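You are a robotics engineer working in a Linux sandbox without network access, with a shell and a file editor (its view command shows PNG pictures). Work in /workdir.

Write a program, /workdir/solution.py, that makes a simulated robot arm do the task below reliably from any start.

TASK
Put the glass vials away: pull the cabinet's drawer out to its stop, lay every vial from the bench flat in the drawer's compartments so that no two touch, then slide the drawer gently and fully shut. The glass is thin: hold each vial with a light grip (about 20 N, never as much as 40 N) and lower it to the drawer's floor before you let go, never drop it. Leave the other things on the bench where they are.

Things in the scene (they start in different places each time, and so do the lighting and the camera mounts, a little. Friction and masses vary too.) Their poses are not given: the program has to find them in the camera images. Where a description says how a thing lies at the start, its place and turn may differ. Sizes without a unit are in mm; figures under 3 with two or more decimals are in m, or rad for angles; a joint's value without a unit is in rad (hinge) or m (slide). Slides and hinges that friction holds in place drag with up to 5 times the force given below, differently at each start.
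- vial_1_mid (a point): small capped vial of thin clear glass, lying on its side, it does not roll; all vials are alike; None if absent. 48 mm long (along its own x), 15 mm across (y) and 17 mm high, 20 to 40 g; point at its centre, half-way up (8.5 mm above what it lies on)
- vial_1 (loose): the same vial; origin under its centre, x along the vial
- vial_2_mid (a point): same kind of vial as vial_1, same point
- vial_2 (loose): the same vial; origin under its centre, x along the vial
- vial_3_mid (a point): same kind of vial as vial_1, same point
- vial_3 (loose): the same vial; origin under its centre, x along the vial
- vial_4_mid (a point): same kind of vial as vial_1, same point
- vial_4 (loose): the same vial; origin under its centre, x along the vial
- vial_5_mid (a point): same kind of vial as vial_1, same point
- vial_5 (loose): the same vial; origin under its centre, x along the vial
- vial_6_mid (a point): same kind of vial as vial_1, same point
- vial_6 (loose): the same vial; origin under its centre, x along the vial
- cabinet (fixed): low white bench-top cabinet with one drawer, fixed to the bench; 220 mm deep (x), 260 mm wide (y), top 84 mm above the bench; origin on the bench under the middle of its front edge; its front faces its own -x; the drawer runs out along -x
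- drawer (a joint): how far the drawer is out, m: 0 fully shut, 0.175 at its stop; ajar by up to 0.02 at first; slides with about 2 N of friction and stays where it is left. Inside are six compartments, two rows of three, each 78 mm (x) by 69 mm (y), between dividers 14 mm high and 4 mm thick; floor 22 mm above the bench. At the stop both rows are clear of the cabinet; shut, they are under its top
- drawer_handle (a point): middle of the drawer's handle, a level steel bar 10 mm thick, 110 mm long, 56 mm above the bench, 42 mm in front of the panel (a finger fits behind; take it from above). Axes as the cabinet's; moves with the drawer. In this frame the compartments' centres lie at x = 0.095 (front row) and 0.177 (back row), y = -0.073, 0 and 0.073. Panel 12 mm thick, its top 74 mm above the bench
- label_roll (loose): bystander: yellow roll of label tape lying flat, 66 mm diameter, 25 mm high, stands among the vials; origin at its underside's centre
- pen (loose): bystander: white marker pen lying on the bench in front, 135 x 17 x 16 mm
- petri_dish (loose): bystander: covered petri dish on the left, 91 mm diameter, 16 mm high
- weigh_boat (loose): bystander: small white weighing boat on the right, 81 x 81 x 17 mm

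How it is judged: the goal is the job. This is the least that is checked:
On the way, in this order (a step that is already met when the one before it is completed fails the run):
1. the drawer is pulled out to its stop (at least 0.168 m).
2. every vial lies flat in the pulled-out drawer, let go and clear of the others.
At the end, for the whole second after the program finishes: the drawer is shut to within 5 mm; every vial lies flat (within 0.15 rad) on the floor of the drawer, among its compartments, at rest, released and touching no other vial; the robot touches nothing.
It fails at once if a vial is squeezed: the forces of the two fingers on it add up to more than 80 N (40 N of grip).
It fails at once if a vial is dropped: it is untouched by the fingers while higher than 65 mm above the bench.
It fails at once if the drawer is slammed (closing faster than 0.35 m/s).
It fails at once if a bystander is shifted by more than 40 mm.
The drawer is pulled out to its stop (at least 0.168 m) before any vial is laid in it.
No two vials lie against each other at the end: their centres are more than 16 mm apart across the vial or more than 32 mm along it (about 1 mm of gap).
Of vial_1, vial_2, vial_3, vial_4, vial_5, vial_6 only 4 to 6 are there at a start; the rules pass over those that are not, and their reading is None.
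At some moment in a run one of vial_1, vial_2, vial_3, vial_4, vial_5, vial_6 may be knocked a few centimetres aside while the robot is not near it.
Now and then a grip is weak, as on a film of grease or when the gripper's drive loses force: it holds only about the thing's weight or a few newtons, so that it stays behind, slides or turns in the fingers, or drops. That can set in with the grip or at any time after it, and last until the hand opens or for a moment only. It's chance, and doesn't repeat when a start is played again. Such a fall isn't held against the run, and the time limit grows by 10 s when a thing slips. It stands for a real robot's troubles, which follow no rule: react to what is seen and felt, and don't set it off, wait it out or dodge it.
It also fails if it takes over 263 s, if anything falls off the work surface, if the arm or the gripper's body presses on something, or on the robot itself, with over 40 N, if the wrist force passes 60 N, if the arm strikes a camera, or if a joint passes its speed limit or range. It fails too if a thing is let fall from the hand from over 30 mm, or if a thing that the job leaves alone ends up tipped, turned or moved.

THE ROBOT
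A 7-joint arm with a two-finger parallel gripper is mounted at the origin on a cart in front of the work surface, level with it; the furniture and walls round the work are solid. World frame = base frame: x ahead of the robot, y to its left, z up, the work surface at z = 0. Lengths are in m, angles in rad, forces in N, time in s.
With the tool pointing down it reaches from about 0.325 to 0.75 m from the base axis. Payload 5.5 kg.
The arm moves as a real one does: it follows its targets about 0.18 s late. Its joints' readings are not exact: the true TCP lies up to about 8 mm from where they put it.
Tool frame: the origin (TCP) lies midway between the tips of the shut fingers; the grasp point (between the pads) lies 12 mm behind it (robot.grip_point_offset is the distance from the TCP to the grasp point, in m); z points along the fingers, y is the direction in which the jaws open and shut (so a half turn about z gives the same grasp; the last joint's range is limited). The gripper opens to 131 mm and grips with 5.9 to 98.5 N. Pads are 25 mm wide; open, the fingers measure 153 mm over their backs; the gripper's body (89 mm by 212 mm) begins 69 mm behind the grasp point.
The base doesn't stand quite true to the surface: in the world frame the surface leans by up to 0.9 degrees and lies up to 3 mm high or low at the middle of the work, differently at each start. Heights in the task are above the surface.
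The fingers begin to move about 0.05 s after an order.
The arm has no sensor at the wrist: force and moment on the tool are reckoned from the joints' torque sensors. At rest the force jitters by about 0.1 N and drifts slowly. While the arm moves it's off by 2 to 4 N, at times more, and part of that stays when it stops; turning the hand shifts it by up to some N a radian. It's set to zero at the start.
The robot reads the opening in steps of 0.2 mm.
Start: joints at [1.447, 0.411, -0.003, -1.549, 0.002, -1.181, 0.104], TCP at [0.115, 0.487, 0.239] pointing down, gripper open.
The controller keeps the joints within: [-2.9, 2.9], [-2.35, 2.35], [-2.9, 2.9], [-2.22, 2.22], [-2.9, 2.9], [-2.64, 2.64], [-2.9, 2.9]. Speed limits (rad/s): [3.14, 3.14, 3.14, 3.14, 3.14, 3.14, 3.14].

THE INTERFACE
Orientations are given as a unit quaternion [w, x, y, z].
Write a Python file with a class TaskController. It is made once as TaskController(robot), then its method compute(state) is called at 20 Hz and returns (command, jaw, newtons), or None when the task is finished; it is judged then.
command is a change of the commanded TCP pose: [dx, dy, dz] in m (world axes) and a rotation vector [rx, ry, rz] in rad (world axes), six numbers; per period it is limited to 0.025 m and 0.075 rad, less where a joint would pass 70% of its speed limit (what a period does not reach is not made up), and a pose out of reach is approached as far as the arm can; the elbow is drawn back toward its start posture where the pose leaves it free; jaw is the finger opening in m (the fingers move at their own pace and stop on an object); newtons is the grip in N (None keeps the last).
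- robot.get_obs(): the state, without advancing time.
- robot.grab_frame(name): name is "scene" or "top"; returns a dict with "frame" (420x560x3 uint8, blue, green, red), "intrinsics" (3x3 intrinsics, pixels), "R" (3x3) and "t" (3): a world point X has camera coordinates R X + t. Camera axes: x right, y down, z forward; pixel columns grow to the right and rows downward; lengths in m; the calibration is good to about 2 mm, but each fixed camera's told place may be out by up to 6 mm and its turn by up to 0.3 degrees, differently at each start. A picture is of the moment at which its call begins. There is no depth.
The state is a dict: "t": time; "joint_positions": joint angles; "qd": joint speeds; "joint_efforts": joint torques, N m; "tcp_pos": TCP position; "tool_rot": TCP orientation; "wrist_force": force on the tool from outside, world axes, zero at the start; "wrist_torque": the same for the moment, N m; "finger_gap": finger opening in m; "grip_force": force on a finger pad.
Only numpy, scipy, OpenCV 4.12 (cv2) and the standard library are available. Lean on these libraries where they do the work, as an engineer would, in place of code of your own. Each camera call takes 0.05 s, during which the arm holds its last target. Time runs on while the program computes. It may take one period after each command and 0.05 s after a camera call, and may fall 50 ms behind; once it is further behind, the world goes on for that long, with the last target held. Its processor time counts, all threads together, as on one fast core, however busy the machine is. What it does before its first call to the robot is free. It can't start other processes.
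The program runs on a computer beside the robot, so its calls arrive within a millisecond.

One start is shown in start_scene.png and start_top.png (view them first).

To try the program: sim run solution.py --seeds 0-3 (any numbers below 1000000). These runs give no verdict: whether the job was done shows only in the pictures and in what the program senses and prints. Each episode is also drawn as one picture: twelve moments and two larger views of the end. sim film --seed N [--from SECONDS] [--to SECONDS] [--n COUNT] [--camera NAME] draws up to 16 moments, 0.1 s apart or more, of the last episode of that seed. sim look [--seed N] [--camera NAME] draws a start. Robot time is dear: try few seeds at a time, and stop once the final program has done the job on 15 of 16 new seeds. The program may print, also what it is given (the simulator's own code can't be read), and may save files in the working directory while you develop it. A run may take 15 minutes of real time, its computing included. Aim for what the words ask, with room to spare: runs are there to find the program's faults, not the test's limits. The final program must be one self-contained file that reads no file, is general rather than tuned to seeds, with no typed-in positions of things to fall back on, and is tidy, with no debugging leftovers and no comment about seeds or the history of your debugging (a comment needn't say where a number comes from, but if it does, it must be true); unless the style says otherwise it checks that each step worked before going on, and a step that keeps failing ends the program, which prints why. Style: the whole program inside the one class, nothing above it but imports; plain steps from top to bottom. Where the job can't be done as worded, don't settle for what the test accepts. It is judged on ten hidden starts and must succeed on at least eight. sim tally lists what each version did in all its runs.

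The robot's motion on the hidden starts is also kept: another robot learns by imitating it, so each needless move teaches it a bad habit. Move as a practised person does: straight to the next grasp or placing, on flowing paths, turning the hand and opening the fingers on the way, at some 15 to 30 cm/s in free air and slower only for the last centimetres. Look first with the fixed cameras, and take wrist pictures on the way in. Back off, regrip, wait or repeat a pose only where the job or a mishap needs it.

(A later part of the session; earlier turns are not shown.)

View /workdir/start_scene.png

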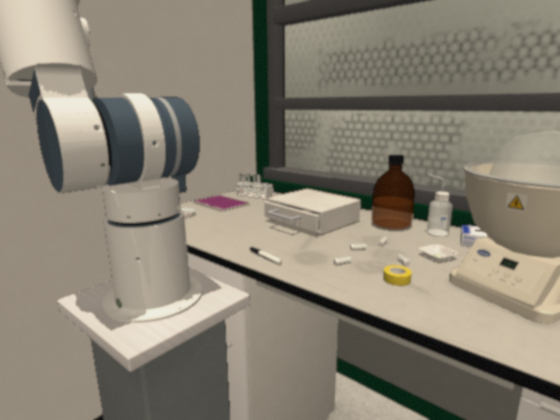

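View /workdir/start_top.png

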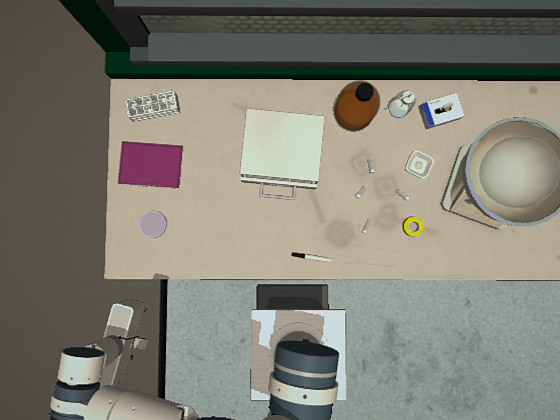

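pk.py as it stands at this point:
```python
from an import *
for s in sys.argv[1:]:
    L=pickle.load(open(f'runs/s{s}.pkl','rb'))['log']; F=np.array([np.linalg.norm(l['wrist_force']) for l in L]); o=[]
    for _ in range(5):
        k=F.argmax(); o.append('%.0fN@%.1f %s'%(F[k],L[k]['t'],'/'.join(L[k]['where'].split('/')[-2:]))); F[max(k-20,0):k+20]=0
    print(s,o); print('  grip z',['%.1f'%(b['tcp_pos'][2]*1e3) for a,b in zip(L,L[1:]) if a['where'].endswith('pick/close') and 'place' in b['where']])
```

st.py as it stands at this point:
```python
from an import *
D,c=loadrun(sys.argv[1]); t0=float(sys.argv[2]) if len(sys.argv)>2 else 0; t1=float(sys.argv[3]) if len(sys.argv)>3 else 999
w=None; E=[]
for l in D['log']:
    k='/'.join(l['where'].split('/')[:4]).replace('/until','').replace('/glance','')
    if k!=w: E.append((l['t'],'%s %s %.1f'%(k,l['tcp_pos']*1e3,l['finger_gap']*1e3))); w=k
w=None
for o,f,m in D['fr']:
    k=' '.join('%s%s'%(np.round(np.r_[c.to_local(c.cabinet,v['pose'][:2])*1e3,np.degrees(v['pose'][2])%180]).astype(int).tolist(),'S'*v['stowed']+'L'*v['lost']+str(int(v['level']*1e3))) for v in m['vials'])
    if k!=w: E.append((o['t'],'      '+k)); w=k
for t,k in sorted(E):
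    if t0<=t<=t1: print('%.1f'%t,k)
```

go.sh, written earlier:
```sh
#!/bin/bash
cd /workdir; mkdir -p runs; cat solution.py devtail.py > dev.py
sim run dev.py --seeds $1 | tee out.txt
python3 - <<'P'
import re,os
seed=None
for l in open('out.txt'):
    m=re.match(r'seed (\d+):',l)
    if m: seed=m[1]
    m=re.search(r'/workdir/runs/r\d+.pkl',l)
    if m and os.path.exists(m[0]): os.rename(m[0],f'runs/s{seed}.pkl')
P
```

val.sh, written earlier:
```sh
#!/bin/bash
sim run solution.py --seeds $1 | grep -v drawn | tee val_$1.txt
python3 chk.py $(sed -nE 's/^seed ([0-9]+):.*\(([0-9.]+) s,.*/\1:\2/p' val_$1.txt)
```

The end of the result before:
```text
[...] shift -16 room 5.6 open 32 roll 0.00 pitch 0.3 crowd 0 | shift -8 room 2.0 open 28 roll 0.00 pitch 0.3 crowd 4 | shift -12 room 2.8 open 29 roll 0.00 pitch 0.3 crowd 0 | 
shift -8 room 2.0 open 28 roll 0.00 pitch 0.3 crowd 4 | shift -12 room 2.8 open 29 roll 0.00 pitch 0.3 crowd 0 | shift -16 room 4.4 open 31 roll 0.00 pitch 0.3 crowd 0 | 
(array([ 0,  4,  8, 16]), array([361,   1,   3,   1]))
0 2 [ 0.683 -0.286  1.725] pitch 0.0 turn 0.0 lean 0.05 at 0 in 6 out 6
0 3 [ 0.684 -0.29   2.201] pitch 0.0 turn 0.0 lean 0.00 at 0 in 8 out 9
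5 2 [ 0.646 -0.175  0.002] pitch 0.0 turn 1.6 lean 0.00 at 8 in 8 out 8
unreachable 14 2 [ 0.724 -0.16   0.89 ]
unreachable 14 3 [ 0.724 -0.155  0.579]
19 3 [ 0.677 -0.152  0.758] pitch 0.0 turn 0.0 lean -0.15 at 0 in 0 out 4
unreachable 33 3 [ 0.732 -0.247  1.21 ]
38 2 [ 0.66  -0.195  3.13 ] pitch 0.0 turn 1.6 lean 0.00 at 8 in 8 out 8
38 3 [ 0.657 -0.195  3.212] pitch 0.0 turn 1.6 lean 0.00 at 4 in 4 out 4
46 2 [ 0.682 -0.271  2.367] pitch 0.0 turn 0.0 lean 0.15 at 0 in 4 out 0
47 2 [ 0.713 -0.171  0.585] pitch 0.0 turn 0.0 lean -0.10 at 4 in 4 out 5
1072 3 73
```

```bash
cd /workdir && export OMP_NUM_THREADS=1; ./go.sh 40 | grep -v drawn; python3 pk.py 40; python3 st.py 40 45 | cut -c1-140
```

```text
seed 40: ran (62.47 s, 0.17 s of it while the program computed)
  peaks (forces smoothed over 0.04 s; joint_speed as a share of its limit): {'wrist_N': 29.83, 'joint_speed': 0.4}
  printed:
    48.67 A finger came down on something.
    53.87 A finger came down on something.
    59.07 A finger came down on something.
    61.07 Stopped: the hand does not fit where a vial lies
    61.07 /workdir/runs/r1799235256433.pkl stop_error 3.5 touch [2.5, -0.5, 1.2, 0.4, 1.9, 0.7, 3.8, 1.3, 4.8, 0.7] sight 10
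1 run
40 ['31N@53.7 pick/feel_down', '31N@59.0 pick/feel_down', '30N@9.7 pick/feel_down', '30N@33.3 pick/feel_down', '29N@48.6 pick/feel_down']
  grip z ['4.0', '1.7', '2.8', '6.0', '6.5']
45.1       [-134, 73, 174]S22 [-134, 0, 174]S22 [-52, 0, 174]S22 [-52, 73, 174]S22 [-52, -73, 174]S22 [-29, -569, 155]0
45.1 stow_vials/move/pick [545.2  28.3  23.2] 24.6
48.2 stow_vials/move/pick/feel_down [ 508.  -463.5   61.8] 28.0
48.7 stow_vials/move/let_go [ 509.2 -464.1   34.9] 28.0
48.8 stow_vials/move/search [ 508.3 -463.6   36. ] 32.3
49.4       [-134, 73, 174]S22 [-134, 0, 174]S22 [-52, 0, 174]S22 [-52, 73, 174]S22 [-52, -73, 174]S22 [-29, -569, 155]L0
50.7       [-134, 73, 174]S22 [-134, 0, 174]S22 [-52, 0, 174]S22 [-52, 73, 174]S22 [-52, -73, 174]S22 [-29, -570, 155]0
50.7 stow_vials/move/pick [ 411.2 -132.1  112.1] 35.9
53.3 stow_vials/move/pick/feel_down [ 502.8 -463.    66.4] 28.9
53.9 stow_vials/move/let_go [ 506.1 -463.8   34.6] 28.9
54.0 stow_vials/move/search [ 504.9 -461.6   34.7] 33.2
54.6       [-134, 73, 174]S22 [-134, 0, 174]S22 [-52, 0, 174]S22 [-52, 73, 174]S22 [-52, -73, 174]S22 [-29, -570, 155]L0
55.9       [-134, 73, 174]S22 [-134, 0, 174]S22 [-52, 0, 174]S22 [-52, 73, 174]S22 [-52, -73, 174]S22 [-29, -571, 157]0
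55.9 stow_vials/move/pick [ 411.  -131.   113.3] 36.8
58.5 stow_vials/move/pick/feel_down [ 497.7 -463.2   66.8] 30.1
59.1 stow_vials/move/let_go [ 502.  -464.4   33.2] 29.9
59.2 stow_vials/move/search [ 499.7 -461.5   33.1] 34.2
59.8       [-134, 73, 174]S22 [-134, 0, 174]S22 [-52, 0, 174]S22 [-52, 73, 174]S22 [-52, -73, 174]S22 [-29, -571, 157]L0
61.1       [-134, 73, 174]S22 [-134, 0, 174]S22 [-52, 0, 174]S22 [-52, 73, 174]S22 [-52, -73, 174]S22 [-29, -570, 155]0
61.1  [ 457.4 -153.   113.2] 37.8
```

```bash
cd /workdir && export OMP_NUM_THREADS=1; awk 'length>120' solution.py; sed -n '210,392p;530,612p' solution.py
```

```text
        raise self.Failure("the handle keeps slipping from the fingers")

    # ------------------------------------------------------------------ handling a vial

    def move(self, vial):
        """Lays a vial in the drawer, or on a clear spot if the drawer is shut or the grip is an awkward one."""
        try:
            grasp = yield from self.pick(vial)
            for _ in range(3):
                if self.travel == self.STOP and not (grasp.turn or grasp.pitch):
                    spot, level = self.free_cell(vial), self.FLOOR
                else:
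                    spot, level = self.free_spot(vial), 0.0
                if (yield from self.place(vial, grasp, spot, level)):
                    return
                print("Something lies where the vial was to go; choosing another place.")
                self.barred.append(SimpleNamespace(pose=spot, level=level, lost=False))
            raise self.Failure("the vial could not be set down")
        except self.Mishap as what:
            print(what)
        if self.held:
            vial.pose = np.r_[self.state["tcp_pos"][:2], self.goal[3]]
        self.held, vial.lost = None, True
        self.coast()
        yield from self.let_go(max(self.state["finger_gap"] + 0.008, 0.027))
        yield from self.search()

    def pick(self, vial):
        """Travels to the vial, lowers the fingertips to what it lies on, and grips it."""
        vial.tries += 1
        if vial.tries > 6:
            raise self.Failure("a vial could not be put away in six tries")
        grasp = self.plan_grasp(vial)
        clear, over, down = self.set_off(self.above(grasp))
        yield from self.until(clear)
        self.jaw = grasp.opening

        # A last look before the arm hides the vial, in case it has been knocked.
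        if self.distance_to(grasp.point) > 0.25:
            while self.distance_to(grasp.point) > 0.235:
                yield
            before = vial.pose
            self.track((yield from self.glance()), [vial])
            if vial.lost:
                raise self.Mishap("The vial is no longer where it was.")
            if vial.pose is not before:
                self.coast()
                grasp = self.plan_grasp(vial)
                _, over, down = self.set_off(self.above(grasp))
                self.jaw = grasp.opening
        yield from self.until(over - 0.15)
        self.sight_hand((yield from self.glance()))
        self.steer(self.to_arm(grasp.point), self.clock)
        yield from self.until(down - 0.15)

        # When the hand leans, the lowest edge of a finger touches first.
        bench, doubt = self.bench(self.goal[:2])
        dip = abs(grasp.roll) * (grasp.opening / 2 + self.FINGER[1]) + abs(grasp.pitch) * self.FINGER[0]
        expected = bench + vial.level + dip
        early = (yield from self.feel_down(expected, doubt)) - expected
        if early > 3 * doubt + 0.003:
            if vial.level != self.FLOOR or early > 0.018:
                self.bumped.append(grasp)
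                raise self.Mishap("A finger came down on something.")
        elif not grasp.pitch:
            self.touches.append((self.goal[:2], bench + early))
        self.stroke([0, 0, -abs(grasp.roll) * (grasp.opening - grasp.width) / 2], 0.15)
        if not (yield from self.close(self.VIAL_GRIP, grasp.width)):
            raise self.Mishap("The fingers closed without a firm grip on the vial.")
        grasp.height = self.state["tcp_pos"][2] - self.bench(self.goal[:2])[0] - vial.level
        self.held = grasp
        return grasp

    def place(self, vial, grasp, spot, level):
        """Carries the held vial to `spot`, lowers it, and lets go if it comes to rest on `level`."""
        yaw = self.yaws(spot[2] + grasp.turn, spot[:2])[0]
        point = spot[:2] + grasp.shift * self.unit(yaw)
        rest = self.bench(self.to_arm(point))[0] + level + min(grasp.height, 0.008)
        _, over, down = self.set_off([*self.to_arm(point), rest + 0.026, yaw, 0, grasp.pitch])
        yield from self.until(over - 0.15)
        self.sight_hand((yield from self.glance()))
        self.steer(self.to_arm(point), self.clock)
        yield from self.until(down - 0.15)

        bench, doubt = self.bench(self.goal[:2])
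        early = (yield from self.feel_down(rest, doubt)) - rest
        if early > 3 * doubt + 0.002:
            print("The vial touched early; easing it flat.")
            if (yield from self.ease_flat(rest, early)) > 3 * doubt + 0.004:
                return False
        elif early > -0.002 - doubt and self.state["grip_force"] > 0.8 * self.VIAL_GRIP:
            self.touches.append((self.goal[:2], bench + early))
        self.held = None
        vial.pose, vial.level, vial.stowed = spot, level, level == self.FLOOR
        yield from self.let_go(grasp.width + 0.012)
        return True

    def ease_flat(self, rest, early):
        """Lets a tilted vial pivot between lightly closed fingers; returns how far short of `rest` they stop."""
        unloaded, self.newtons = self.forces[0][2], self.SOFT_GRIP
        yield from self.until(self.clock + 0.4)
        aside = self.unit(self.goal[3]) * (0.01 if early > 0.013 else 0.0)
        end = self.stroke([*aside, rest - self.goal[2]], 0.3 + early / 0.009) + self.DELAY
        while self.clock < end and self.forces[-1][2] - unloaded < 20:
            yield
            self.check_hold()
        self.hold_here()
        self.newtons = self.VIAL_GRIP
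        return self.state["tcp_pos"][2] - rest

    def search(self):
        """Withdraws the arm, only as far as needed, to find any vial that is lost."""
        lost = [vial for vial in self.vials if vial.lost]
        if not lost:
            return
        end = self.set_off(self.lookout())[2] + self.DELAY
        while self.clock < end:
            yield from self.until(self.clock + 0.5)
            self.track((yield from self.glance()), [vial for vial in lost if vial.lost])
            if not any(vial.lost for vial in lost):
                self.coast()
                return
        self.track(self.look(), [vial for vial in self.vials if not vial.stowed], reach=1.0)

    # ------------------------------------------------------------------ fingers and touch

    def close(self, newtons, width):
        """Closes the fingers, once more if the grip is weak; tells if they hold something `width` wide."""
        for _ in range(2):
            self.jaw, self.newtons = 0.0, newtons
            start, gap = self.clock, np.inf
            while self.clock < start + 0.2 or (gap - self.state["finger_gap"] > 0.0005 and self.clock < start + 2):
                gap = self.state["finger_gap"]
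                yield
            if not width - 0.002 < self.state["finger_gap"] < width + 0.005:
                return False
            if self.state["grip_force"] > 0.6 * newtons:
                return True
            print("The grip is weak; gripping again.")
            yield from self.let_go(width + 0.012)
        return False

    def let_go(self, opening):
        self.jaw, self.newtons = opening, self.VIAL_GRIP
        start = self.clock
        while self.state["finger_gap"] < opening - 0.006 and self.clock < start + 1:
            yield

    def feel_down(self, expected, doubt):
        """Goes down, ever slower, until the fingers or the held vial touch; returns the TCP's height."""
        while self.jolt()[2] < 4 and (self.held or self.state["grip_force"] < 1.5):
            room = self.wanted()[2] - (expected + 2 * doubt + 0.001)
            if self.state["tcp_pos"][2] < expected - 3 * doubt - 0.008:
                raise self.Mishap("Nothing was felt where the surface should be.")
            if room < -0.001:
                self.note_drift()
            self.base[2] -= self.PERIOD * np.clip(self.TOUCH_SPEED + 3 * room, self.TOUCH_SPEED, 0.028)
            yield
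            self.check_hold()
        height = self.state["tcp_pos"][2]
        self.strokes, self.base = [], self.goal
        # The lagging arm stops pressing sooner if it is briefly sent higher than it is to go.
        self.base[2] = height + (0.0005 if self.held else 0.002) + 0.004
        start = self.clock
        while not self.held and self.clock < start + (0.6 if self.state["grip_force"] > 3 else 0.14):
            yield
        self.stroke([0, 0, -0.004], 0.1, 0.1 if self.held else 0.0)
        return height

    def check_hold(self):
        if self.held and self.state["finger_gap"] < self.held.width - 0.005:
            raise self.Mishap("The vial slipped from the fingers.")

    def jolt(self):
        """The change of the wrist force over the last few periods, which leaves out its slow errors."""
        return self.forces[-1] - np.median(self.forces[:-2], axis=0)

    # ------------------------------------------------------------------ motion

    def stroke(self, change, duration, delay=0.0):
        """Adds a smooth change of pose to those under way; returns the time at which it ends."""
        self.strokes.append((self.clock + delay, duration, self.padded(change)))
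        return self.clock + delay + duration
        elif level == 0.0:
            gaps += [self.gap_to(points, *shape) for shape, _ in self.furniture(travel)]
            gaps.append(self.map_value(self.low_map, points))
        return np.min(gaps + [np.ones(points.shape[:-1])], axis=0)

    def others(self, vial, level):
        return [v for v in self.vials + self.barred if v is not vial and v.level == level and not v.lost]

    def crowding(self, pose):
        """How far the gripper's body at the hand pose `pose` reaches into the margin round the tall things."""
        outline = [(x, y) for x in (-1, 0, 1) for y in (-1, -0.5, 0.5, 1)] * self.BODY
        points = self.to_world(pose[[0, 1, 3]], np.r_[outline, self.HOUSING] - 0.085 * pose[[5, 4]])
        room = self.map_value(self.tall_map, points).min()
        if self.bowl is not None:
            rim = self.to_local(pose[[0, 1, 3]], self.bowl) + 0.17 * pose[[5, 4]]
            gap = min(self.gap_to(rim, np.zeros(3), self.BODY), np.linalg.norm(rim) - self.WRIST,
                      np.linalg.norm(rim - self.HOUSING, axis=1).min())
            room = min(room, gap - self.RIM - 0.005)
        return max(0.002 - room, 0.0)

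    def plan_fingers(self, vial, travel, turn=0.0):
        """Chooses where to grip and how far out each finger comes down; a quarter `turn` grips end to end."""
        half, frame = self.VIAL[0 if turn else 1], vial.pose + (0, 0, turn)
        shifts = 0.004 * (np.arange(-2, 3) if turn else np.arange(-4, 5))
        outs = np.arange(0.002, 0.0111, 0.001)
        edge = np.array([(x, y) for x in np.linspace(-1, 1, 5) for y in (0, 1, 2)]) * self.FINGER
        shift, side, out, corner = np.ix_(shifts, [1, -1], outs, range(len(edge)))
        local = np.stack(np.broadcast_arrays(shift + edge[corner, 0], side * (half + out + edge[corner, 1])), axis=-1)
        room = np.minimum(self.room_at(self.to_world(frame, local), vial, vial.level, travel).min(axis=3), outs)
        for along, across in (self.to_local(frame, old.point) for old in self.bumped if old.turn == turn):
            room[(np.abs(shifts - along) < 0.003) & (abs(across) < 0.008)] -= 0.004
        best = np.argmax(room.max(axis=2).min(axis=1) - 0.4 * np.abs(shifts))
        left, right = outs[room[best].argmax(axis=1)]
        return SimpleNamespace(point=self.to_world(frame, [shifts[best], (left - right) / 2]), level=vial.level,
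                               width=2 * half, opening=2 * half + left + right, turn=turn,
                               room=room[best].max(axis=1).min())

    def plan_grasp(self, vial):
        """Grips across the vial, or else end to end, leaning away from tall things if need be."""
        choices, cabinet = [], self.furniture(0.0)[0][0]
        under_bowl = self.bowl is not None and np.linalg.norm(vial.pose[:2] - self.bowl) < self.RIM + 0.12
        pitches = 0.1 * np.arange(-3, 4) if under_bowl else [0.0]
        for turn, rolls in ((0.0, 0.05 * np.arange(-3, 4)), (np.pi / 2, [0.0])):
            grasp = self.plan_fingers(vial, self.travel, turn)
            for yaw in self.yaws(vial.pose[2] + turn, grasp.point):
                onward = min(abs(a - yaw) for a in self.yaws(self.cabinet[2], self.cabinet[:2]))
                cost = max(0.004 - grasp.room, 0) + 0.0001 * ((yaw - self.goal[3]) ** 2 + onward ** 2)
                if vial.level == 0.0:
                    housing = self.to_world(np.r_[grasp.point, yaw], self.HOUSING)
                    cost += 0.002 * (self.gap_to(housing, *cabinet).min() < 0.008)
                for roll, pitch in product(rolls, pitches):
                    crowding = self.crowding(np.r_[grasp.point, 0, yaw, roll, pitch])
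                    awkward = 0.008 * (abs(roll) + abs(pitch)) + 0.002 * bool(turn or pitch)
                    if crowding < 0.01:
                        choices.append((cost + crowding + awkward, (yaw, roll, pitch), grasp))
        if not choices:
            raise self.Failure("the hand does not fit where a vial lies")
        _, angles, grasp = min(choices, key=lambda choice: choice[0])
        grasp.yaw, grasp.roll, grasp.pitch = angles
        grasp.shift = (grasp.point - vial.pose[:2]) @ self.unit(grasp.yaw)
        return grasp

    def above(self, grasp):
        """The pose from which the fingers feel their way down; higher where they have little room."""
        point = self.to_arm(grasp.point)
        height = self.bench(point)[0] + grasp.level + 0.028
        if grasp.room < 0.005:
            height = max(height, self.safe_height(point[None])[0] - 0.008)
        return [*point, height, grasp.yaw, grasp.roll, grasp.pitch]

    def next_vial(self):
        """The vial to take next: one with room around it, and of those the nearest to the drawer."""
        def rank(vial):
            crowding = max(0.006 - self.plan_fingers(vial, self.travel).room, 0)
            return 100 * crowding - self.to_local(self.cabinet, vial.pose[:2])[1]

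        return min((v for v in self.vials if not (v.stowed or v.lost or self.blocks_drawer(v))), key=rank, default=None)

    def blocks_drawer(self, vial):
        """Whether a vial on the bench is in the drawer's way, or too near it for a finger to fit."""
        if vial.level != 0.0 or self.gap_to(vial.pose[:2], *self.furniture(self.STOP)[1][0]) > 0.1:
            return False
        if self.travel == self.STOP:
```

```bash
cd /workdir && md5sum solution.py; ./val.sh 116-119
```

View /workdir/z.png

```text
2e1c89564e6512956cddc9257bb13e65  solution.py
seed 116: ran (46.61 s, 0.11 s of it while the program computed)
  peaks (forces smoothed over 0.04 s; joint_speed as a share of its limit): {'wrist_N': 27.03, 'joint_speed': 0.35}
  printed:
    Done: 4 vials are in the shut drawer.
seed 117: ran (57.08 s, 0.12 s of it while the program computed)
  peaks (forces smoothed over 0.04 s; joint_speed as a share of its limit): {'wrist_N': 30.2, 'joint_speed': 0.38}
  printed:
    Done: 5 vials are in the shut drawer.
seed 118: ran (75.63 s, 0.08 s of it while the program computed)
  peaks (forces smoothed over 0.04 s; joint_speed as a share of its limit): {'wrist_N': 29.42, 'joint_speed': 0.38}
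  printed:
    Done: 6 vials are in the shut drawer.
seed 119: ran (67.28 s, 0.07 s of it while the program computed)
  peaks (forces smoothed over 0.04 s; joint_speed as a share of its limit): {'wrist_N': 28.63, 'joint_speed': 0.46}
  printed:
    Done: 6 vials are in the shut drawer.
4 run
```

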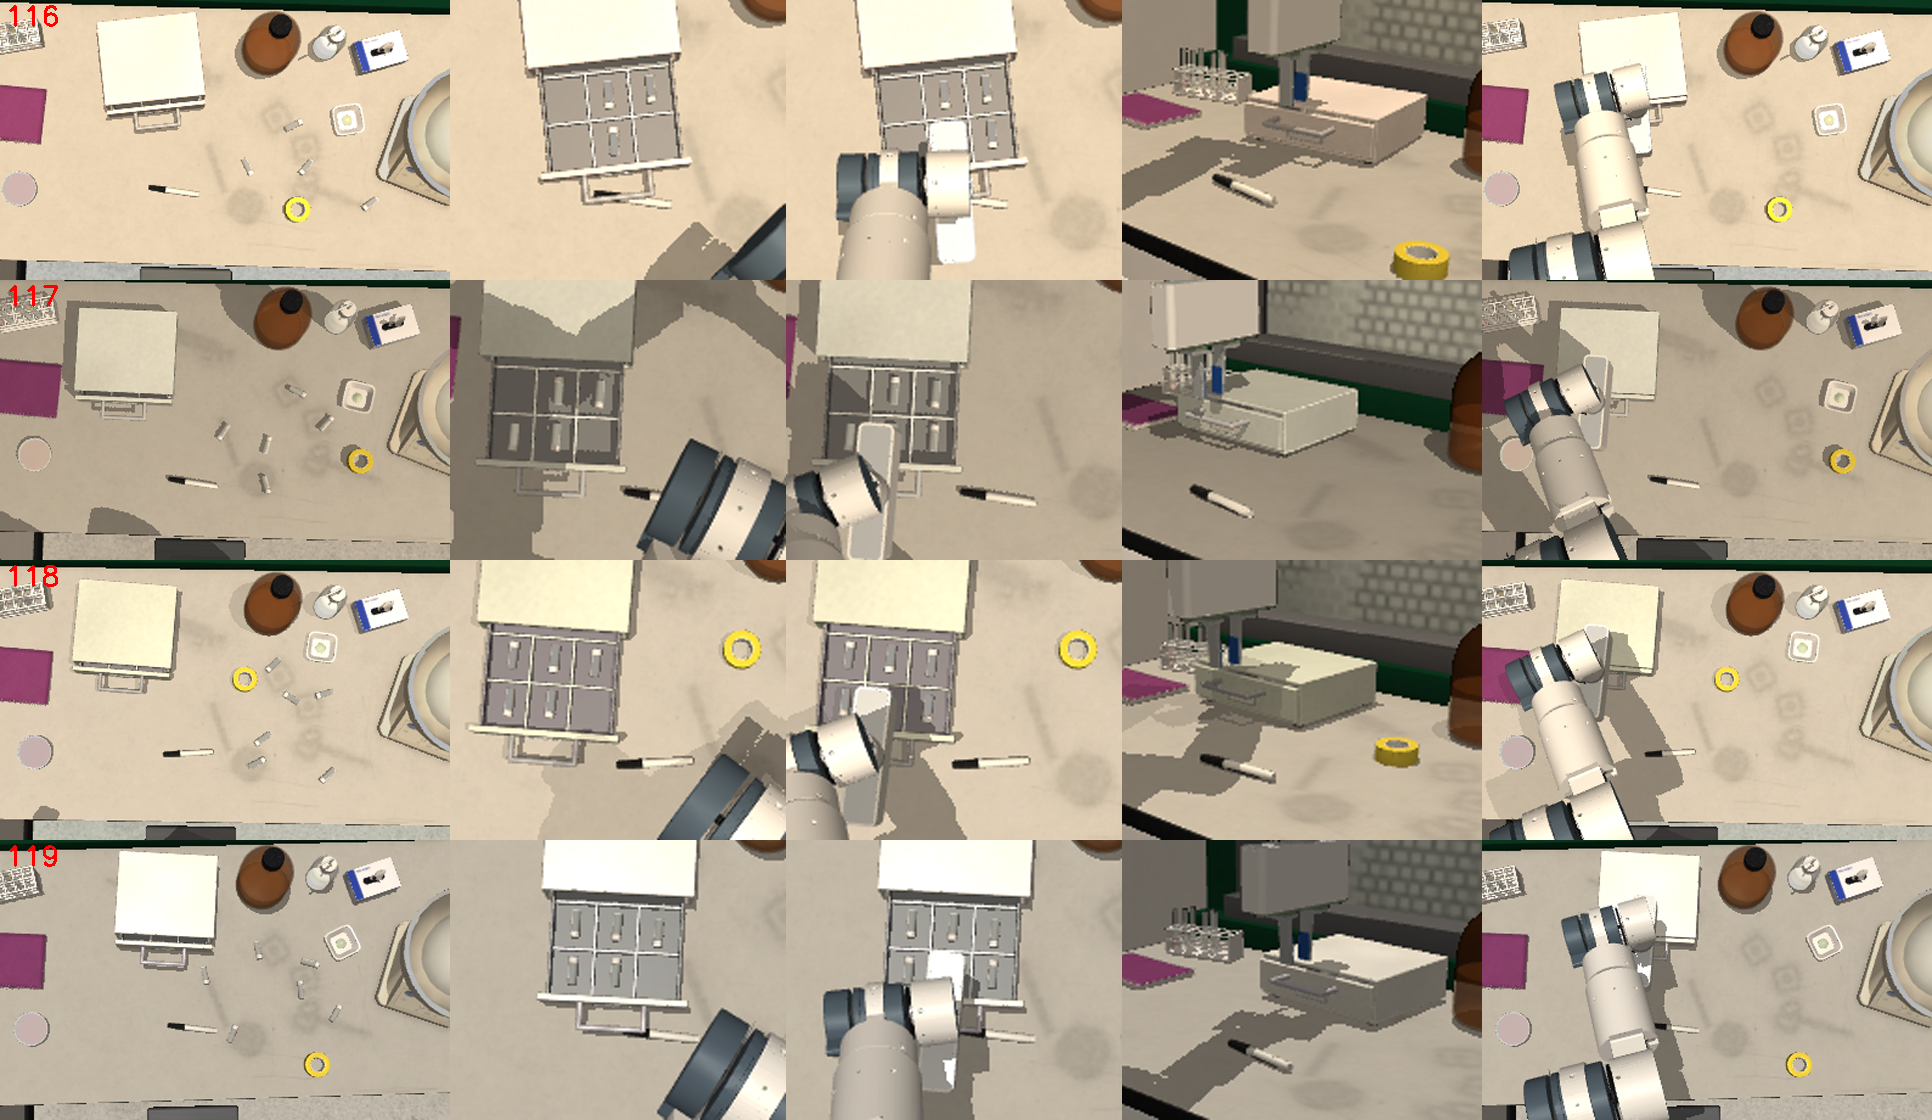

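```bash
cd /workdir && ./val.sh 120-123
```

View /workdir/z.png

```text
seed 120: ran (43.82 s, 0.12 s of it while the program computed)
  peaks (forces smoothed over 0.04 s; joint_speed as a share of its limit): {'wrist_N': 27.44, 'joint_speed': 0.39}
  printed:
    Done: 4 vials are in the shut drawer.
seed 121: ran (49.34 s, 0.09 s of it while the program computed)
  peaks (forces smoothed over 0.04 s; joint_speed as a share of its limit): {'wrist_N': 32.07, 'joint_speed': 0.4}
  printed:
    Done: 4 vials are in the shut drawer.
seed 122: ran (46.23 s, 0.07 s of it while the program computed)
  peaks (forces smoothed over 0.04 s; joint_speed as a share of its limit): {'wrist_N': 33.21, 'joint_speed': 0.47}
  printed:
    Done: 4 vials are in the shut drawer.
seed 123: ran (54.68 s, 0.07 s of it while the program computed)
  peaks (forces smoothed over 0.04 s; joint_speed as a share of its limit): {'wrist_N': 29.92, 'joint_speed': 0.49}
  printed:
    Done: 5 vials are in the shut drawer.
4 run
```

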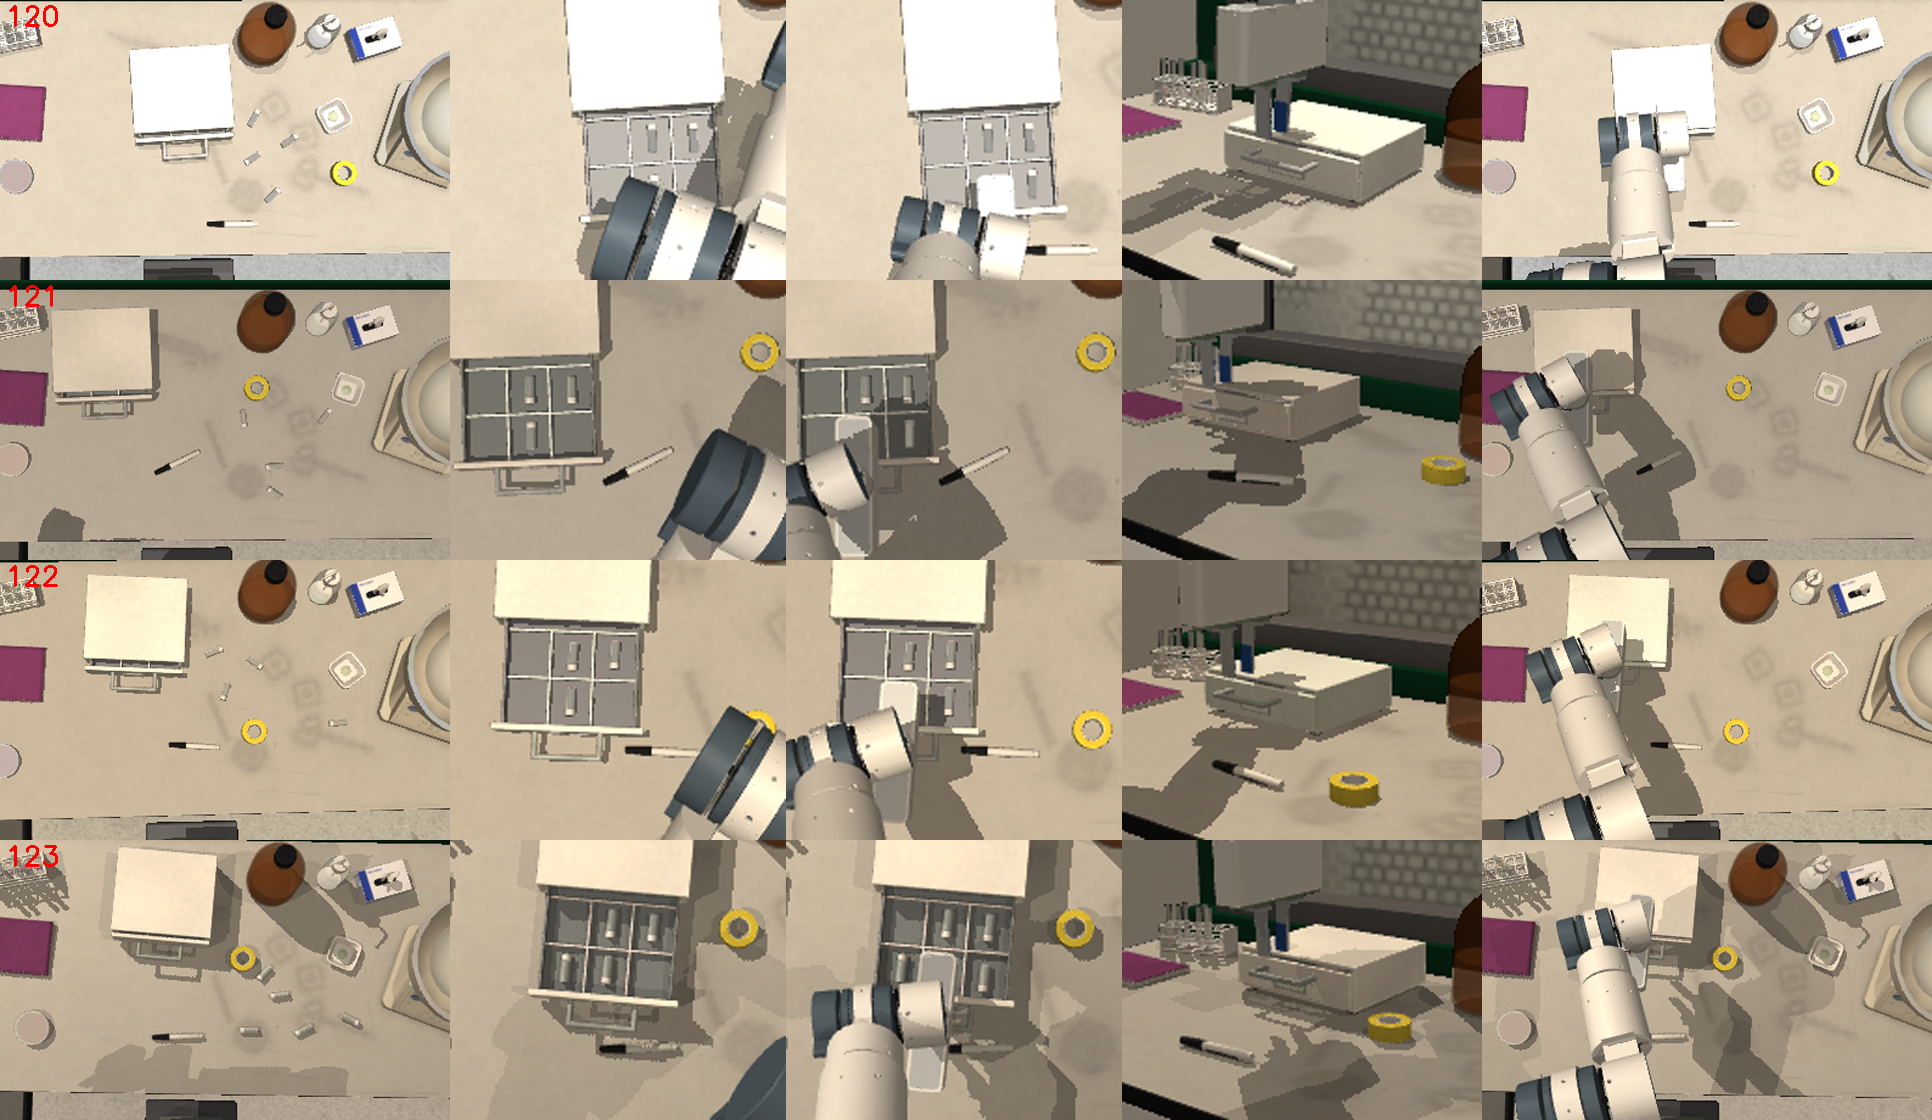

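```bash
cd /workdir && ./val.sh 124-127
```

View /workdir/z.png

```text
seed 124: ran (76.77 s, 0.07 s of it while the program computed)
  peaks (forces smoothed over 0.04 s; joint_speed as a share of its limit): {'wrist_N': 33.04, 'joint_speed': 0.49}
  printed:
    The vial slipped from the fingers.
    Done: 6 vials are in the shut drawer.
seed 125: ran (60.77 s, 0.12 s of it while the program computed)
  peaks (forces smoothed over 0.04 s; joint_speed as a share of its limit): {'wrist_N': 32.42, 'joint_speed': 0.54}
  printed:
    Done: 6 vials are in the shut drawer.
seed 126: ran (45.14 s, 0.09 s of it while the program computed)
  peaks (forces smoothed over 0.04 s; joint_speed as a share of its limit): {'wrist_N': 28.71, 'joint_speed': 0.5}
  printed:
    Done: 4 vials are in the shut drawer.
seed 127: ran (53.59 s, 0.09 s of it while the program computed)
  peaks (forces smoothed over 0.04 s; joint_speed as a share of its limit): {'wrist_N': 27.98, 'joint_speed': 0.49}
  printed:
    Done: 5 vials are in the shut drawer.
4 run
```

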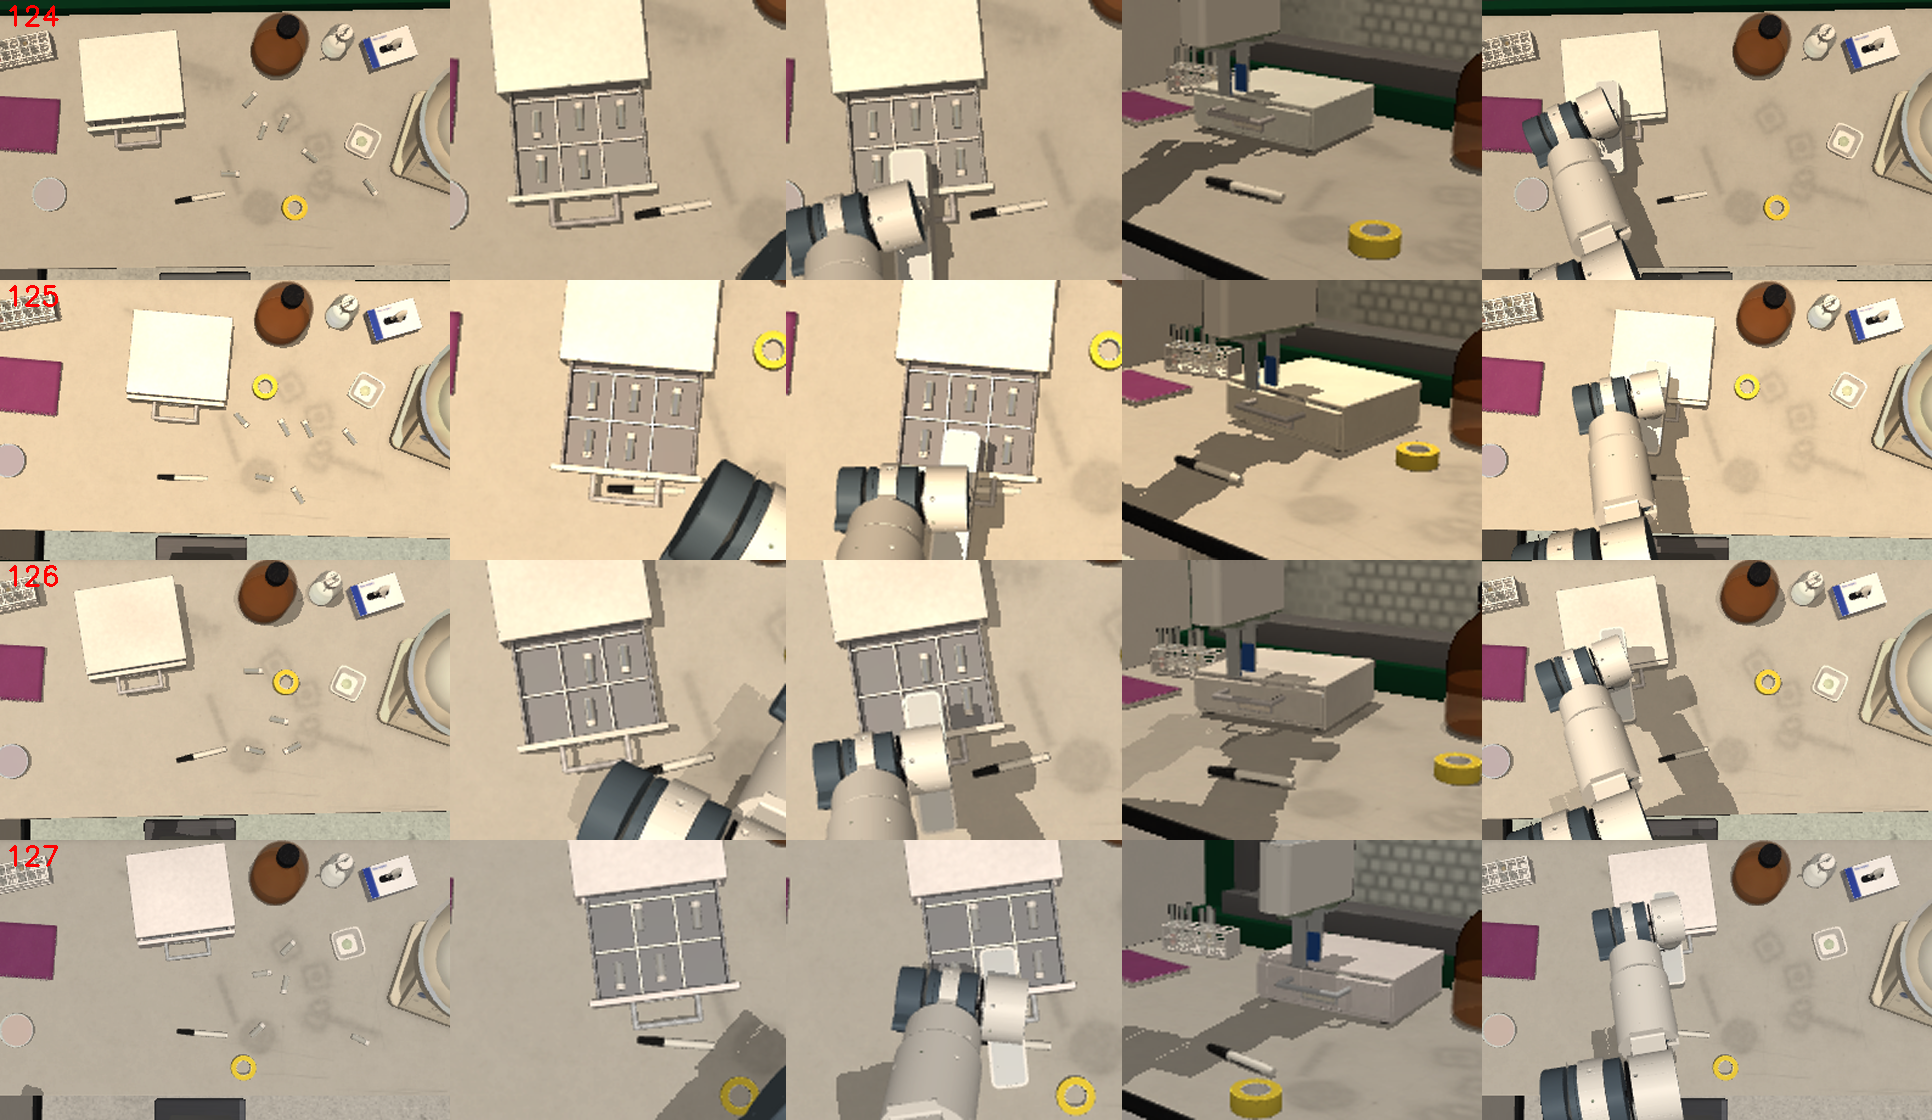

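```bash
cd /workdir && ./val.sh 128-131; cp z.png zv.png; sim film --seed 120 --from 24 --to 34 --n 6 --camera top | awk '{print $2}' | xargs -I{} cp {} z120.png; sim tally | tail -8; md5sum solution.py
```

View /workdir/zv.png

View /workdir/z120.png

```text
seed 128: ran (51.98 s, 0.17 s of it while the program computed)
  peaks (forces smoothed over 0.04 s; joint_speed as a share of its limit): {'wrist_N': 31.6, 'joint_speed': 0.35}
  printed:
    Done: 5 vials are in the shut drawer.
seed 129: ran (70.41 s, 0.11 s of it while the program computed)
  peaks (forces smoothed over 0.04 s; joint_speed as a share of its limit): {'wrist_N': 30.58, 'joint_speed': 0.44}
  printed:
    A finger came down on something.
    A finger came down on something.
    The vial touched early; easing it flat.
    Done: 4 vials are in the shut drawer.
seed 130: ran (54.68 s, 0.12 s of it while the program computed)
  peaks (forces smoothed over 0.04 s; joint_speed as a share of its limit): {'wrist_N': 31.86, 'joint_speed': 0.47}
  printed:
    Done: 4 vials are in the shut drawer.
seed 131: ran (59.1 s, 0.15 s of it while the program computed)
  peaks (forces smoothed over 0.04 s; joint_speed as a share of its limit): {'wrist_N': 33.7, 'joint_speed': 0.44}
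  printed:
    Done: 5 vials are in the shut drawer.
4 run
version 14, dev.py: 1 runs, on seeds 30; peak wrist force 33 N, highest fall 0 mm, largest shift of a thing to be left alone 0 mm
version 15, solution.py: 12 runs, on seeds 100-111; peak wrist force 68 N, highest fall 0 mm, largest shift of a thing to be left alone 0 mm
version 16, solution.py: 4 runs, on seeds 112-115; peak wrist force 58 N, highest fall 8 mm, largest shift of a thing to be left alone 0 mm
version 17, dev.py: 1 runs, on seeds 115; peak wrist force 59 N, highest fall 0 mm, largest shift of a thing to be left alone 0 mm
version 18, dev.py: 3 runs, on seeds 40,114-115; peak wrist force 42 N, highest fall 0 mm, largest shift of a thing to be left alone 0 mm
version 19, dev.py: 1 runs, on seeds 40; peak wrist force 42 N, highest fall 0 mm, largest shift of a thing to be left alone 0 mm
version 20, dev.py: 1 runs, on seeds 40; peak wrist force 30 N, highest fall 0 mm, largest shift of a thing to be left alone 0 mm
version 21, solution.py as it stands: 16 runs, on seeds 116-131; peak wrist force 34 N, highest fall 0 mm, largest shift of a thing to be left alone 0 mm
2e1c89564e6512956cddc9257bb13e65  solution.py
```

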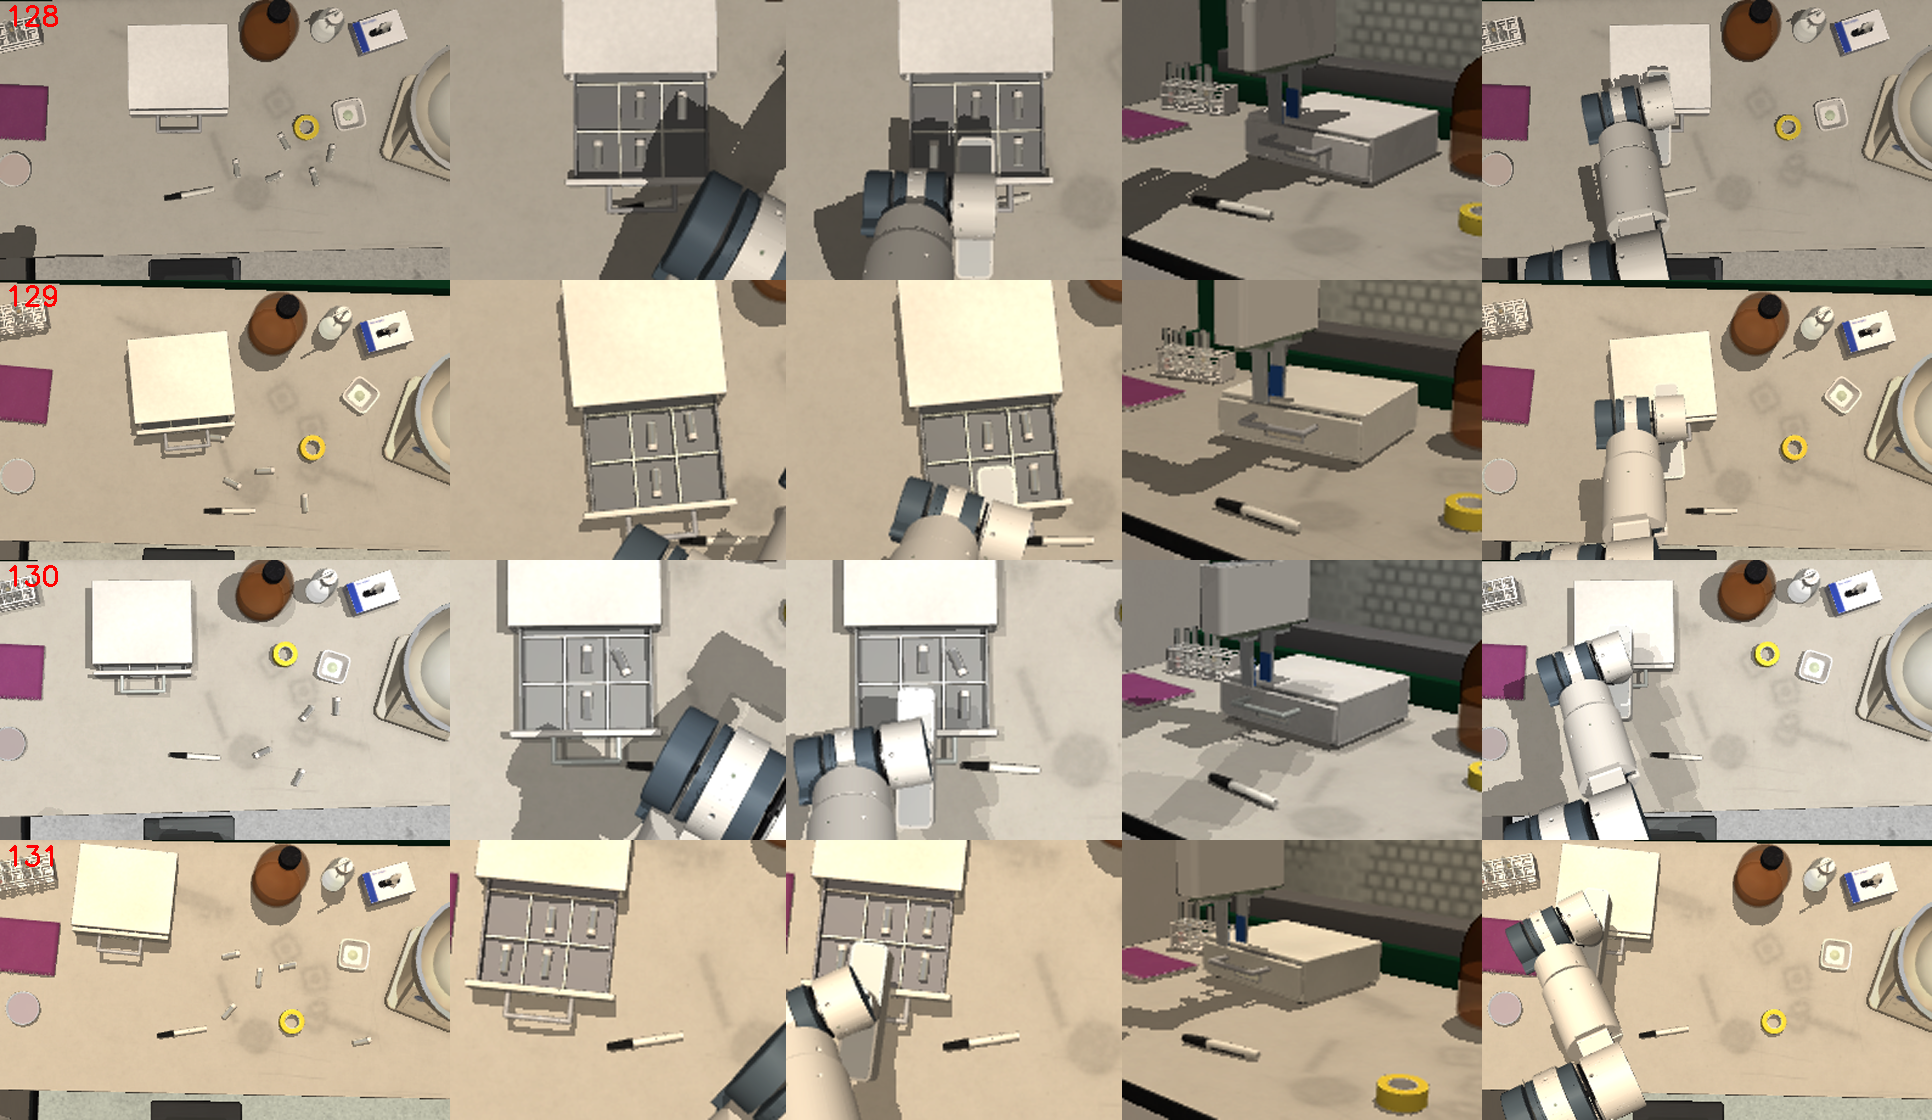

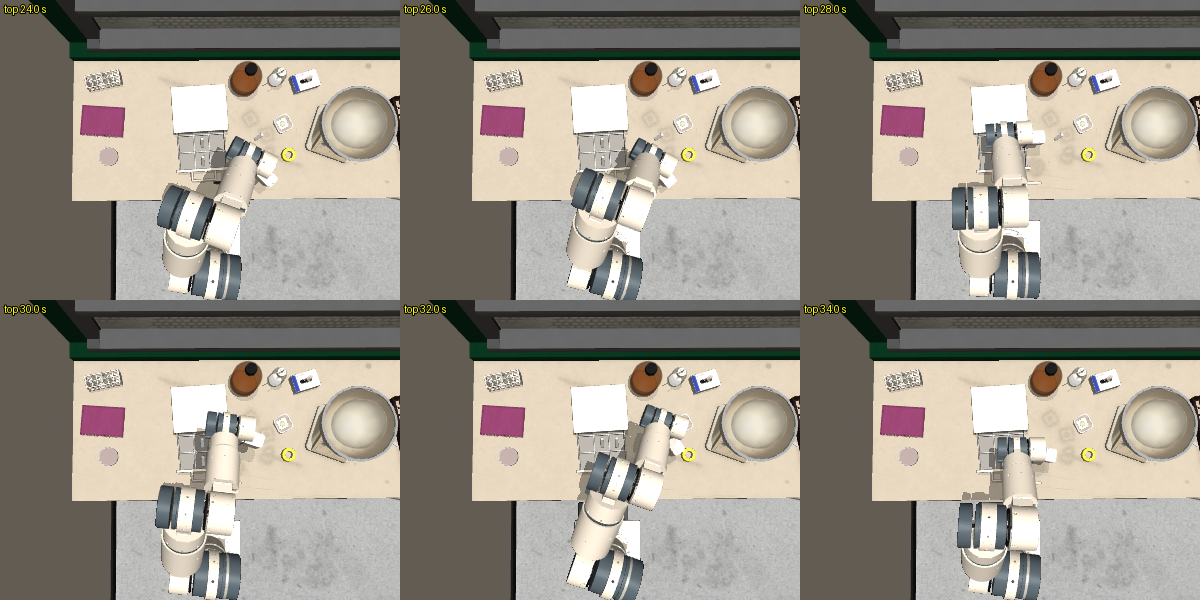

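```bash
cd /workdir && sim film --seed 129 --from 2.5 --to 19 --n 12 --camera scene | awk '{print $2}' | xargs -I{} cp {} z.png; sed -n 1,10p solution.py; grep -niE "seed|debug|todo|open\(|pickle|imread" solution.py; grep -cE "^[a-zA-Z]" solution.py; grep -n "# " solution.py | grep -v -- "-----" | cut -c1-150; wc -l solution.py
```

View /workdir/z.png

```text
from itertools import product
from types import SimpleNamespace

import cv2
import numpy as np
from scipy.optimize import minimize
from scipy.spatial.transform import Rotation


class TaskController:
7
18:    # Cabinet and drawer, in the cabinet's frame (m).
25:    # Half length and half width of a vial, a finger's section and the gripper's body (m).
29:    # Outer corners of the housing that juts from the body's side, in the hand's frame (m).
31:    # Radius of the wrist; radius and height of the rim of the heating mantle's overhanging bowl (m).
33:    # The part of the bench that is searched: x from, x to, y from, y to, and distance from the base (m).
35:    # Grip (N), mean speeds (m/s, rad/s) and timing (s).
50:        # A hand pose is x, y, z, yaw, roll and pitch; zeros at its end may be left out.
202:                self.base[:3] += 1e-5 * (side - (side @ along) * along)  # give way to side loads
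247:        # A last look before the arm hides the vial, in case it has been knocked.
265:        # When the hand leans, the lowest edge of a finger touches first.
371:        # The lagging arm stops pressing sooner if it is briefly sent higher than it is to go.
435:        # The path bows towards the robot if the turning hand would sweep a tall thing.
644:        # An end close to a divider may be resting on it, so the test is stricter where the fingers fit.
819:        # A divider is too narrow to outlast an opening; a cap that rests on one is not.
832:            # The body differs from the floor on its left and on its right in the same way, all along.
843:            # A sunlit strip of floor has neither a cap much brighter than the floor nor the colour of glass.
870:        # Glass is bluer than the fringe round a yellow thing, and far less blue than paint.
909:        # The edge of the arm's shadow can pass for a fallen vial, but hardly in two pictures running.
915:        # A vial may show only once another that was knocked against it has been found.
995:            if faint:  # the weighing boat's rim may show only faintly round its bottom
1010:        # A thing with a coloured patch much larger than the label roll is taken to be tall.
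1067 solution.py
```

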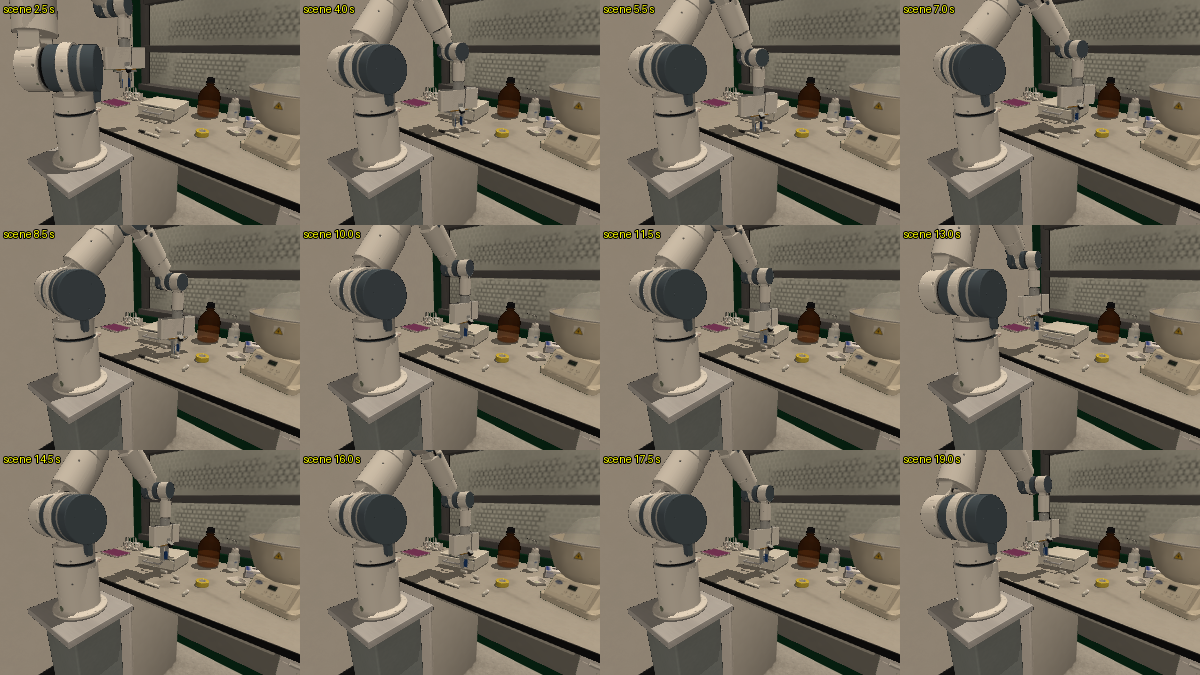

